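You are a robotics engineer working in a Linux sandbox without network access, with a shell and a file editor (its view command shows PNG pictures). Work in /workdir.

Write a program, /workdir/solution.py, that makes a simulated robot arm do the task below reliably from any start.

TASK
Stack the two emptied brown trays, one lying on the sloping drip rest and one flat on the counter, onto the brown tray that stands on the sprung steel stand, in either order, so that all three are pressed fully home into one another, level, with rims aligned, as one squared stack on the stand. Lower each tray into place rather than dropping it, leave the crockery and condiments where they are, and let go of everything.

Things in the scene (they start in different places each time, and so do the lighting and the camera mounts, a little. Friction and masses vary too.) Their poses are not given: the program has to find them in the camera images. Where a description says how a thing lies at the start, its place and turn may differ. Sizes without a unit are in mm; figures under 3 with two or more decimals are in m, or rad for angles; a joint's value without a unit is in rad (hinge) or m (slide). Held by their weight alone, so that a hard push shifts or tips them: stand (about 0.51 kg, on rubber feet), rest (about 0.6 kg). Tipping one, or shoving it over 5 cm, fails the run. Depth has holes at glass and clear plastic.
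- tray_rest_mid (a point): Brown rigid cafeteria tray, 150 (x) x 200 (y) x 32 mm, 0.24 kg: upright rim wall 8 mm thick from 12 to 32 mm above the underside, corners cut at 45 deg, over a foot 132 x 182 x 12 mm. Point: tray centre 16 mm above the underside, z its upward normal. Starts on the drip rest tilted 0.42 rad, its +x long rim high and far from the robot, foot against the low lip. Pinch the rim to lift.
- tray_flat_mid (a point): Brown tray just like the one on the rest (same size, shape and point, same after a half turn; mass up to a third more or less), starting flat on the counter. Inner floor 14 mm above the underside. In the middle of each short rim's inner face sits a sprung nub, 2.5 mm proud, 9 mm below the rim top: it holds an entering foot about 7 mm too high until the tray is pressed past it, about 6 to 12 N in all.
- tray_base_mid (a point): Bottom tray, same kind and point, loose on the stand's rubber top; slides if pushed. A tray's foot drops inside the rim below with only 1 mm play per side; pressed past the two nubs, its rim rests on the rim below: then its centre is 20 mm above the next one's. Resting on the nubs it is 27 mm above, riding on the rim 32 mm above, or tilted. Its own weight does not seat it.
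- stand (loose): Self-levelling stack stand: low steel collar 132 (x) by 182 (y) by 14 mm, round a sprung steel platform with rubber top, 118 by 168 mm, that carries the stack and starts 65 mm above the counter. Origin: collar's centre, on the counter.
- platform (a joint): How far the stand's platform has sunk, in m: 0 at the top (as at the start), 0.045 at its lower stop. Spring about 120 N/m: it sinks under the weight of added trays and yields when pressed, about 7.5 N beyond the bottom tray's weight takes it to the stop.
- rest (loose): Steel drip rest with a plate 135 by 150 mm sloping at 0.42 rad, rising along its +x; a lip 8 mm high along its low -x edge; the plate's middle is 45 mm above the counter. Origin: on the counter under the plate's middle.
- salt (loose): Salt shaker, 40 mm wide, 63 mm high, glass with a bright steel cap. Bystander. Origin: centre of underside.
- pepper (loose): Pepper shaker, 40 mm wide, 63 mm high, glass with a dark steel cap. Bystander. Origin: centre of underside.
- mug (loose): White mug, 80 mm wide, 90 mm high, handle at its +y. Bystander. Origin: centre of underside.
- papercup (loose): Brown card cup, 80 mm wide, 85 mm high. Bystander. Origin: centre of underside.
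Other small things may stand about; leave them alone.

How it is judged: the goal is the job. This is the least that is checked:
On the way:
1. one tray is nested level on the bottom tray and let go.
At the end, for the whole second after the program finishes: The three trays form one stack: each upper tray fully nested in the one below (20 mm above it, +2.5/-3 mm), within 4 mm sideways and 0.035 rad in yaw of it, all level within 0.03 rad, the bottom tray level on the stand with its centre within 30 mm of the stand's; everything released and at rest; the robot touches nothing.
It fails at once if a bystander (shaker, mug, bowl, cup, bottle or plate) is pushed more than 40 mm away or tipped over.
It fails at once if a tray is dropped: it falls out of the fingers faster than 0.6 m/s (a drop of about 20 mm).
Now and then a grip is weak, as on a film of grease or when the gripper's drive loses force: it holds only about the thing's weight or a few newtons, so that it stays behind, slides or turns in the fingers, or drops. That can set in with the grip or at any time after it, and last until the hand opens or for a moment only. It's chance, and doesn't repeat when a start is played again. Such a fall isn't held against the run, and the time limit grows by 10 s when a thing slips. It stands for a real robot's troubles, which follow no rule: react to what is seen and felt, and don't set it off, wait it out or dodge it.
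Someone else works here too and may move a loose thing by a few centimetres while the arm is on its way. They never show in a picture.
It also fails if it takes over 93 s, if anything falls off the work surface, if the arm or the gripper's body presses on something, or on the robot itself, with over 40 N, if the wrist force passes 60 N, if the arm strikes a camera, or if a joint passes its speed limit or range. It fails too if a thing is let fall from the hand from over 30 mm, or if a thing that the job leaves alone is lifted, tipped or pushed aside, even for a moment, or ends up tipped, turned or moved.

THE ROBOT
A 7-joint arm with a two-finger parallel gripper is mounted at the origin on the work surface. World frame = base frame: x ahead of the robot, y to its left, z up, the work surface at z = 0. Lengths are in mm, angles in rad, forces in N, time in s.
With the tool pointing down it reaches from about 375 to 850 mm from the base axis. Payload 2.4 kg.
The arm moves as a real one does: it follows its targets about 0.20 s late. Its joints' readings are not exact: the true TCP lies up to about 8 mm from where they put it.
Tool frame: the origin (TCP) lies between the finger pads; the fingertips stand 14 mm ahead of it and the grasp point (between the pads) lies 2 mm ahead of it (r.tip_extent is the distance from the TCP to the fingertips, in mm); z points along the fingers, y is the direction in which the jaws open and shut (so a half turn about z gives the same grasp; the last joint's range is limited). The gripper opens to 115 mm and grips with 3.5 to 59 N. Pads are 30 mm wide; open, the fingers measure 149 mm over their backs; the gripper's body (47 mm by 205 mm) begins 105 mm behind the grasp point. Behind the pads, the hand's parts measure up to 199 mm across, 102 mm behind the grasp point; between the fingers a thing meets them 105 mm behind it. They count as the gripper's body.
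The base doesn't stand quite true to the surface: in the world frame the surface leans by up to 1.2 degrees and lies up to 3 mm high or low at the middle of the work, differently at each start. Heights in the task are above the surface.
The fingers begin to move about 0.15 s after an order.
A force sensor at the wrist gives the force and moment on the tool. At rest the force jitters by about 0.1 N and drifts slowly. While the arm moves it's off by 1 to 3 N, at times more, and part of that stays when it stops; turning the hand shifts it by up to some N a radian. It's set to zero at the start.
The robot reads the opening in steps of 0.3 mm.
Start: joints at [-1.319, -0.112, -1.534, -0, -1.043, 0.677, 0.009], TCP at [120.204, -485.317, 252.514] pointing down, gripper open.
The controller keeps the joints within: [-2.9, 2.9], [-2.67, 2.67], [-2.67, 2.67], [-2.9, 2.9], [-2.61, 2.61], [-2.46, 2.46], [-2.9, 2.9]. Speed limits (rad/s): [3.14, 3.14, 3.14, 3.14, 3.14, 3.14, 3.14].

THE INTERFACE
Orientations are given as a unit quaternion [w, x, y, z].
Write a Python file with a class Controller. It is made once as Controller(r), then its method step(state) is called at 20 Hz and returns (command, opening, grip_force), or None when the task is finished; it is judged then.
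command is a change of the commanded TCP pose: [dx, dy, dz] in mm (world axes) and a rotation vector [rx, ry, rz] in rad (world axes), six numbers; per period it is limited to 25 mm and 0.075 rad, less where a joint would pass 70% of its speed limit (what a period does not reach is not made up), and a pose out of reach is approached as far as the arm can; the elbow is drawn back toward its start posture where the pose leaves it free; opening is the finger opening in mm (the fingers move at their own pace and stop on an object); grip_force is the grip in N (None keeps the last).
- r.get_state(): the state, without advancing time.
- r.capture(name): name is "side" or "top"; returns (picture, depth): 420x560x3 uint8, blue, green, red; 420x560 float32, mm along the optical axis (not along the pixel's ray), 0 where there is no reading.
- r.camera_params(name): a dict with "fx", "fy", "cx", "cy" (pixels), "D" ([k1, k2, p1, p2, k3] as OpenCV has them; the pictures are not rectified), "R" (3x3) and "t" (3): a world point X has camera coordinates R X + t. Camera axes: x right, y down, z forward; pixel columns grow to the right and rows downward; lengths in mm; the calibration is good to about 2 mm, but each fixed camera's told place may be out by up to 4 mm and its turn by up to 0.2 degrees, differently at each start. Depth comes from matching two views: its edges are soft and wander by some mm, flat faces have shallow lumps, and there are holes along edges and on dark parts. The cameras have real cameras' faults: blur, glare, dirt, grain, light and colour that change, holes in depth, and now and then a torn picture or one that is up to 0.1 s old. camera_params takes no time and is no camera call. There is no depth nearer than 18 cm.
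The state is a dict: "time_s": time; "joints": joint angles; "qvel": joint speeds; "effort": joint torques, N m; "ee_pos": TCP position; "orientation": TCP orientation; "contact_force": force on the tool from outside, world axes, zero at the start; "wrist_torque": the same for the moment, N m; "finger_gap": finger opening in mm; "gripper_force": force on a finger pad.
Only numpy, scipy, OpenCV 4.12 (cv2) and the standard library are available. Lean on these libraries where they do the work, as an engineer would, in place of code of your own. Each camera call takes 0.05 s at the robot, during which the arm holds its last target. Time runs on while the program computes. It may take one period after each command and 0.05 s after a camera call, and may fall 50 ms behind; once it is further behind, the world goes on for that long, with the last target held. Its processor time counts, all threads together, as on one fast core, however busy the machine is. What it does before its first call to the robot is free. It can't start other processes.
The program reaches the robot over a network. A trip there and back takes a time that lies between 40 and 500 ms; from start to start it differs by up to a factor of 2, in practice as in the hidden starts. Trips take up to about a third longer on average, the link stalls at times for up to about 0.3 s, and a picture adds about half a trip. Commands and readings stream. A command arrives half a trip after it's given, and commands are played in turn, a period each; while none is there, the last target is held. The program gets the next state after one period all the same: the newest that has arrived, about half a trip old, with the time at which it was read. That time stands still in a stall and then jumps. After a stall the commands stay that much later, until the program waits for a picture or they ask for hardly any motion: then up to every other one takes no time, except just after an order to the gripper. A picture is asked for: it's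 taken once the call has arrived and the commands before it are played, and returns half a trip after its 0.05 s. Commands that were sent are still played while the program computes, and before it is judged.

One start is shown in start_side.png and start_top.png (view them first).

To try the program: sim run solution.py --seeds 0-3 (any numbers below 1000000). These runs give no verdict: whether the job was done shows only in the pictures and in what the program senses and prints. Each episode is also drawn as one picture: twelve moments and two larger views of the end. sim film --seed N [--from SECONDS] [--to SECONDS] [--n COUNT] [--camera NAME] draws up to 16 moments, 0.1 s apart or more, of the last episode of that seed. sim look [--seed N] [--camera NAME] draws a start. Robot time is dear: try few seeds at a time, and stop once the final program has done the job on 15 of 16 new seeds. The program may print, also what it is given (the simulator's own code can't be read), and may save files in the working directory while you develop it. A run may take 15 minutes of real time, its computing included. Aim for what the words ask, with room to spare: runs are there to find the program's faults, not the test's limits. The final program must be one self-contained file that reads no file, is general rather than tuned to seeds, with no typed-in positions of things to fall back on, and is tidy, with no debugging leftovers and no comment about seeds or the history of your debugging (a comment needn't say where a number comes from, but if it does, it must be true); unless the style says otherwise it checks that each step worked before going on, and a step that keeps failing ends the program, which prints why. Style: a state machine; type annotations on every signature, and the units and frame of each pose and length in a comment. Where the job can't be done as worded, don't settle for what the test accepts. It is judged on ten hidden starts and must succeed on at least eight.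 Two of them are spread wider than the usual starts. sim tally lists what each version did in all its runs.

```bash
cd /workdir; ls -la; sim --help; nproc; python3 -c "import sys;print(sys.version)"
```

View /workdir/start_side.png

View /workdir/start_top.png

```text
total 688
drwxr-xr-x  3 agent agent   4096 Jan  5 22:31 .
drwxr-xr-x 23 root  root    4096 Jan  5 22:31 ..
drwxr-xr-x  2 agent agent   4096 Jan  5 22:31 pics
-rw-r--r--  1 agent agent 323007 Jan  1  1970 start_side.png
-rw-r--r--  1 agent agent 368029 Jan  1  1970 start_top.png
usage: sim [-h] {run,look,film,tally} ...

positional arguments:
  {run,look,film,tally}

options:
  -h, --help            show this help message and exit
4
3.13.15 (main, Aug  5 2026, 12:25:43) [GCC 15.3.0]
```

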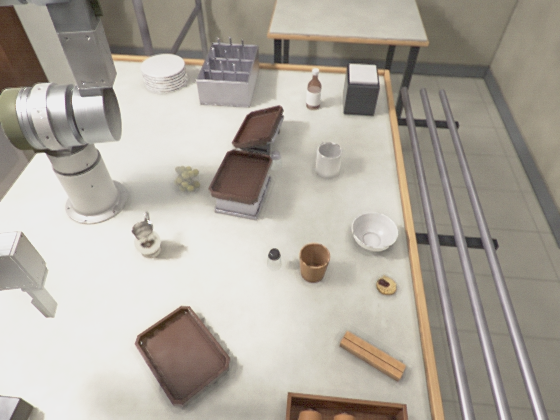

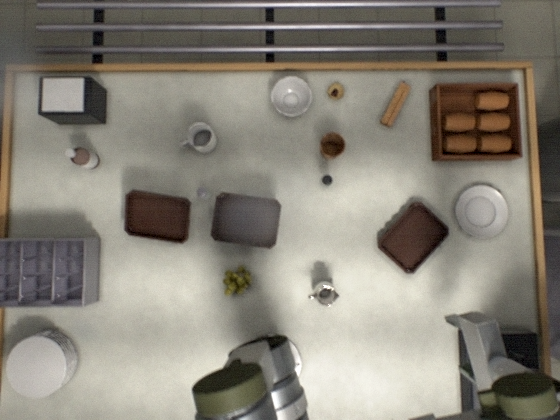

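```bash
cd /workdir; for c in run look film tally; do sim $c --help; done; ls pics; python3 -c "import matplotlib; print('mpl')"; pip list 2>/dev/null
```

```text
usage: sim run [-h] [--seeds SEEDS] [--film] program

positional arguments:
  program

options:
  -h, --help     show this help message and exit
  --seeds SEEDS
  --film
usage: sim look [-h] [--seed SEED] [--camera CAMERA]

options:
  -h, --help       show this help message and exit
  --seed SEED
  --camera CAMERA
usage: sim film [-h] [--seed SEED] [--from START] [--to STOP] [--n N]
                [--camera CAMERA]

options:
  -h, --help       show this help message and exit
  --seed SEED
  --from START
  --to STOP
  --n N
  --camera CAMERA
usage: sim tally [-h] [program]

positional arguments:
  program

options:
  -h, --help  show this help message and exit
Traceback (most recent call last):
  File "<string>", line 1, in <module>
    import matplotlib; print('mpl')
    ^^^^^^^^^^^^^^^^^
ModuleNotFoundError: No module named 'matplotlib'
```

```bash
cd /workdir; mkdir -p data; cat > probe.py <<'E'
import numpy as np, pickle, time, os
class Controller:
    def __init__(s,r):
        s.r=r
    def step(s,st):
        r=s.r; d={'state':st}
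        print(st, r.tip_extent, [a for a in dir(r) if not a.startswith('_')])
        for n in ('top','side'):
            d[n+'_p']=r.camera_params(n)
            d[n]=[]
            for i in range(4):
                d[n].append(r.capture(n)); print(r.get_state()['time_s'],end=' ')
            print(d[n+'_p'])
        k=len(os.listdir('/workdir/data'))
        pickle.dump(d,open(f'/workdir/data/p{k}_{int(time.time()*1000)%100000}.pkl','wb'))
        return None
E
time sim run probe.py --seeds 0-5; ls data pics
```

```text
seed 0: ran (2.51 s)
  peaks (forces smoothed over 0.04 s; joint_speed as a share of its limit): {'wrist_N': 1.22, 'joint_speed': 0.01}
  printed:
    {'time_s': 0.0, 'joints': array([-1.31910878e+00, -1.06819697e-01, -1.54424606e+00, -2.91414267e-05,
           -1.04556170e+00,  6.76904965e-01,  8.80166651e-03]), 'qvel': array([-0.00613596,  0.01840714, -0.02714007,  0.00059947, -0.00918252,
            0.0078685 ,  0.00019538]), 'effort': array([-1.84724272e-01, -3.30880129e+01,  3.91388104e+01, -3.96292073e+00,
            2.88271625e+00,  4.72171254e-03,  5.65345495e-03]), 'ee_pos': array([ 118.79528097, -479.70887957,  244.10879628]), 'orientation': array([-0.00726437,  0.61621248,  0.7875268 ,  0.00556352]), 'contact_force': array([0., 0., 0.]), 'wrist_torque': array([-0.00443074, -0.00286597, -0.00666453]), 'gripper_force': 0.0, 'finger_gap': 115.374} 14.0 ['PlanningError', 'camera_params', 'capture', 'get_state', 'tip_extent']
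    0.125 0.2583 0.45 0.6 {'fx': 431.97875, 'fy': 431.97875, 'cx': 276.805, 'cy': 189.98749999999998, 'D': array([0., 0., 0., 0., 0.]), 'R': array([[-0.00592418, -0.99993838, -0.0093887 ],
           [-0.994747  ,  0.00685239, -0.10213449],
           [ 0.10219253,  0.00873432, -0.99472629]]), 't': array([ -33.60045622,  573.38241538, 1327.45157211])}
    0.75 0.8833 1.0333 1.175 {'fx': 403.70750000000004, 'fy': 403.70750000000004, 'cx': 279.5, 'cy': 209.5, 'D': array([-0.,  0.,  0.,  0.,  0.]), 'R': array([[ 0.99483745,  0.10120744,  0.0074498 ],
           [ 0.07878603, -0.7239985 , -0.68528749],
           [-0.06396254,  0.6823366 , -0.72823455]]), 't': array([-564.43104587,  -17.02654042, 1254.6281398 ])}
seed 1: ran (2.23 s)
  peaks (forces smoothed over 0.04 s; joint_speed as a share of its limit): {'wrist_N': 1.21, 'joint_speed': 0.01}
  printed:
    {'time_s': 0.0, 'joints': array([-1.31930733e+00, -1.06753111e-01, -1.54423647e+00, -6.97885632e-05,
           -1.04551510e+00,  6.76853149e-01,  8.79791109e-03]), 'qvel': array([-0.00569296,  0.01902242, -0.0232206 ,  0.00328215, -0.00948125,
            0.00573178,  0.00089894]), 'effort': array([ 5.36443581e-01, -3.35390563e+01,  3.91139982e+01, -3.82395289e+00,
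            2.83400066e+00,  4.12737937e-02,  5.92778214e-03]), 'ee_pos': array([ 118.69121038, -479.77441459,  244.08481151]), 'orientation': array([-0.00725965,  0.61629156,  0.78746515,  0.00553569]), 'contact_force': array([0., 0., 0.]), 'wrist_torque': array([ 0.00657663, -0.01504702,  0.00445181]), 'gripper_force': 0.0, 'finger_gap': 115.374} 14.0 ['PlanningError', 'camera_params', 'capture', 'get_state', 'tip_extent']
    0.0917 0.2167 0.3333 0.4333 {'fx': 431.97875, 'fy': 431.97875, 'cx': 276.805, 'cy': 189.98749999999998, 'D': array([0., 0., 0., 0., 0.]), 'R': array([[-2.01749571e-02, -9.99796204e-01, -7.22805733e-04],
           [-9.95368250e-01,  2.01535623e-02, -9.39993685e-02],
           [ 9.39947789e-02, -1.17697535e-03, -9.95571995e-01]]), 't': array([ -12.48250982,  572.28016627, 1353.0422174 ])}
    0.5583 0.675 0.7917 0.9 {'fx': 403.70750000000004, 'fy': 403.70750000000004, 'cx': 279.5, 'cy': 209.5, 'D': array([-0.,  0.,  0.,  0.,  0.]), 'R': array([[ 0.99647368,  0.07594175, -0.03567982],
           [ 0.03261249, -0.74234747, -0.66922093],
           [-0.07730863,  0.66569744, -0.74220637]]), 't': array([-562.64146363,   14.8349455 , 1260.8328528 ])}
seed 2: ran (2.25 s)
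  peaks (forces smoothed over 0.04 s; joint_speed as a share of its limit): {'wrist_N': 1.19, 'joint_speed': 0.01}
  printed:
    {'time_s': 0.0, 'joints': array([-1.31905956e+00, -1.06832707e-01, -1.54424970e+00, -2.54153892e-05,
           -1.04557418e+00,  6.76922201e-01,  8.79898563e-03]), 'qvel': array([-0.00288828,  0.01976045, -0.02438643, -0.00071929, -0.0091741 ,
            0.00499436,  0.00039945]), 'effort': array([-3.50960065e-01, -3.29889396e+01,  3.91363826e+01, -3.99432034e+00,
            2.89636565e+00, -7.13455185e-04, -1.01513245e-03]), 'ee_pos': array([ 118.81750956, -479.6906742 ,  244.11240889]), 'orientation': array([-0.00727144,  0.61619177,  0.78754288,  0.00557101]), 'contact_force': array([0., 0., 0.]), 'wrist_torque': array([ 0.0016563 ,  0.00864103, -0.00470623]), 'gripper_force': 0.0, 'finger_gap': 115.374} 14.0 ['PlanningError', 'camera_params', 'capture', 'get_state', 'tip_extent']
    0.1 0.2083 0.325 0.45 {'fx': 431.97875, 'fy': 431.97875, 'cx': 276.805, 'cy': 189.98749999999998, 'D': array([0., 0., 0., 0., 0.]), 'R': array([[ 0.01483076, -0.99984118,  0.00988201],
           [-0.99384481, -0.0158255 , -0.10964514],
           [ 0.10978411, -0.00819506, -0.99392167]]), 't': array([ -45.61531759,  574.34558445, 1345.69521066])}
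    0.575 0.6917 0.8083 0.925 {'fx': 403.70750000000004, 'fy': 403.70750000000004, 'cx': 279.5, 'cy': 209.5, 'D': array([-0.,  0.,  0.,  0.,  0.]), 'R': array([[ 0.99596888,  0.08858068,  0.01412249],
           [ 0.07593074, -0.74875507, -0.65848339],
           [-0.04775462,  0.65690129, -0.75246275]]), 't': array([-574.78999241,  -28.02219808, 1258.81417551])}
seed 3: ran (2.33 s)
  peaks (forces smoothed over 0.04 s; joint_speed as a share of its limit): {'wrist_N': 1.25, 'joint_speed': 0.01}
  printed:
    {'time_s': 0.0, 'joints': array([-1.31904392e+00, -1.06732308e-01, -1.54422939e+00,  1.46911780e-03,
           -1.04549047e+00,  6.76802431e-01,  8.80368060e-03]), 'qvel': array([-0.00297742,  0.02066557, -0.02599989,  0.00152746, -0.0097933 ,
            0.004114  , -0.00024198]), 'effort': array([-6.74850566e-01, -3.36655041e+01,  3.91122926e+01, -1.86614552e+00,
            2.81475053e+00,  6.62362423e-02,  6.88878110e-03]), 'ee_pos': array([ 119.52215466, -479.59698173,  244.05464721]), 'orientation': array([-0.00677191,  0.61610412,  0.78761183,  0.00611991]), 'contact_force': array([0., 0., 0.]), 'wrist_torque': array([-0.00437703, -0.00608486, -0.00930482]), 'gripper_force': 0.0, 'finger_gap': 115.374} 14.0 ['PlanningError', 'camera_params', 'capture', 'get_state', 'tip_extent']
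    0.1 0.2333 0.3583 0.4833 {'fx': 431.97875, 'fy': 431.97875, 'cx': 276.805, 'cy': 189.98749999999998, 'D': array([0., 0., 0., 0., 0.]), 'R': array([[ 0.02348923, -0.99964043, -0.01293328],
           [-0.99470604, -0.0220748 , -0.10036237],
           [ 0.10004078,  0.01522224, -0.99486689]]), 't': array([ -22.66532659,  551.58523831, 1350.05523092])}
    0.6167 0.75 0.875 1.0 {'fx': 403.70750000000004, 'fy': 403.70750000000004, 'cx': 279.5, 'cy': 209.5, 'D': array([-0.,  0.,  0.,  0.,  0.]), 'R': array([[ 0.99505871,  0.09572828,  0.02634886],
           [ 0.08858243, -0.73606559, -0.67108912],
           [-0.04484772,  0.67010712, -0.74090832]]), 't': array([-550.13701192,  -22.71200555, 1224.26300061])}
seed 4: ran (2.46 s)
  peaks (forces smoothed over 0.04 s; joint_speed as a share of its limit): {'wrist_N': 0.12, 'joint_speed': 0.0}
  printed:
    {'time_s': 0.0, 'joints': array([-1.31934697e+00, -1.06341593e-01, -1.53373987e+00,  1.34180741e-03,
           -1.04575619e+00,  6.76908948e-01,  8.79767369e-03]), 'qvel': array([-1.81345952e-03, -3.50750042e-04,  7.02184725e-04, -3.10642174e-04,
            5.07276021e-04, -2.40062740e-03, -3.57970767e-06]), 'effort': array([ 4.20681767e-01, -3.41138218e+01,  4.85121545e+01, -1.63100319e+00,
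            2.92629222e+00,  4.54460839e-02, -2.39284200e-03]), 'ee_pos': array([ 120.30982837, -483.5042331 ,  249.40951676]), 'orientation': array([-0.00295376,  0.61624548,  0.78754246,  0.0031071 ]), 'contact_force': array([0., 0., 0.]), 'wrist_torque': array([ 0.01728293, -0.01241332,  0.01855988]), 'gripper_force': 0.0, 'finger_gap': 115.374} 14.0 ['PlanningError', 'camera_params', 'capture', 'get_state', 'tip_extent']
    0.1167 0.2583 0.4167 0.5667 {'fx': 431.97875, 'fy': 431.97875, 'cx': 276.805, 'cy': 189.98749999999998, 'D': array([0., 0., 0., 0., 0.]), 'R': array([[ 0.01319561, -0.99987436, -0.00878334],
           [-0.99475286, -0.01223576, -0.10157285],
           [ 0.10145262,  0.01007756, -0.99478933]]), 't': array([ -25.19651233,  576.47355634, 1356.38534495])}
    0.7 0.8417 0.9833 1.125 {'fx': 403.70750000000004, 'fy': 403.70750000000004, 'cx': 279.5, 'cy': 209.5, 'D': array([-0.,  0.,  0.,  0.,  0.]), 'R': array([[ 0.98876648,  0.14907643, -0.01082008],
           [ 0.10313066, -0.73283941, -0.67254031],
           [-0.10818929,  0.66386943, -0.73998139]]), 't': array([-530.67028833,  -26.55412324, 1309.56749498])}
seed 5: ran (2.23 s)
  peaks (forces smoothed over 0.04 s; joint_speed as a share of its limit): {'wrist_N': 0.06, 'joint_speed': 0.0}
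  printed:
    {'time_s': 0.0, 'joints': array([-1.31910639e+00, -1.06512739e-01, -1.53373615e+00,  3.28192172e-05,
           -1.04585703e+00,  6.77059765e-01,  8.79540425e-03]), 'qvel': array([-0.00064455, -0.0011832 ,  0.00176988,  0.00036476,  0.00122837,
           -0.00412609, -0.00123405]), 'effort': array([-2.93719575e-01, -3.31225983e+01,  4.85309723e+01, -4.12758159e+00,
            3.03945689e+00, -5.06713246e-02,  8.33848681e-03]), 'ee_pos': array([ 119.8118219 , -483.54115593,  249.51053757]), 'orientation': array([-0.003379  ,  0.61622571,  0.78755801,  0.0026168 ]), 'contact_force': array([0., 0., 0.]), 'wrist_torque': array([-0.0014606 ,  0.00390958,  0.0062671 ]), 'gripper_force': 0.0, 'finger_gap': 115.374} 14.0 ['PlanningError', 'camera_params', 'capture', 'get_state', 'tip_extent']
    0.0917 0.2083 0.325 0.45 {'fx': 431.97875, 'fy': 431.97875, 'cx': 276.805, 'cy': 189.98749999999998, 'D': array([0., 0., 0., 0., 0.]), 'R': array([[-1.48240197e-02, -9.99887490e-01, -2.29234636e-03],
           [-9.95113419e-01,  1.49769897e-02, -9.75959682e-02],
           [ 9.76193202e-02,  8.34380068e-04, -9.95223478e-01]]), 't': array([ -25.80464243,  562.4686901 , 1340.93794106])}
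    0.5667 0.6833 0.8 0.9167 {'fx': 403.70750000000004, 'fy': 403.70750000000004, 'cx': 279.5, 'cy': 209.5, 'D': array([-0.,  0.,  0.,  0.,  0.]), 'R': array([[ 0.9974735 ,  0.06912676, -0.01637385],
           [ 0.03892108, -0.7245982 , -0.68807165],
           [-0.05942862,  0.68569596, -0.72545799]]), 't': array([-554.49386533,   22.55600742, 1254.59268657])}
6 run
data:
p0_12695.pkl
p1_12774.pkl
p2_12803.pkl
p3_12811.pkl
p4_18121.pkl
p5_18217.pkl

pics:

real	0m12.322s
user	0m0.025s
sys	0m0.000s
```

```bash
cd /workdir; cat > viz.py <<'E'
import numpy as np, cv2, pickle, glob,sys
def cloud(dep,p):
    v,u=np.mgrid[:420,:560]
    P=np.stack([(u-p['cx'])/p['fx']*dep,(v-p['cy'])/p['fy']*dep,dep],-1)
    return (P-p['t'])@p['R']
if __name__=='__main__':
  rows=[]
  for f in sorted(glob.glob('data/p*.pkl')):
    d=pickle.load(open(f,'rb')); row=[]
    for n in('top','side'):
        im,dep=d[n][0]; W=cloud(dep,d[n+'_p'])
        h=cv2.applyColorMap(np.clip((W[...,2]+20)*1.7,0,255).astype('u1'),cv2.COLORMAP_TURBO); h[dep==0]=0
        row+=[im,h]
    rows.append(np.hstack(row))
  cv2.imwrite('pics/a.png',np.vstack(rows[:3]));cv2.imwrite('pics/b.png',np.vstack(rows[3:6]))
E
python3 viz.py
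```

View /workdir/pics/a.png

View /workdir/pics/b.png

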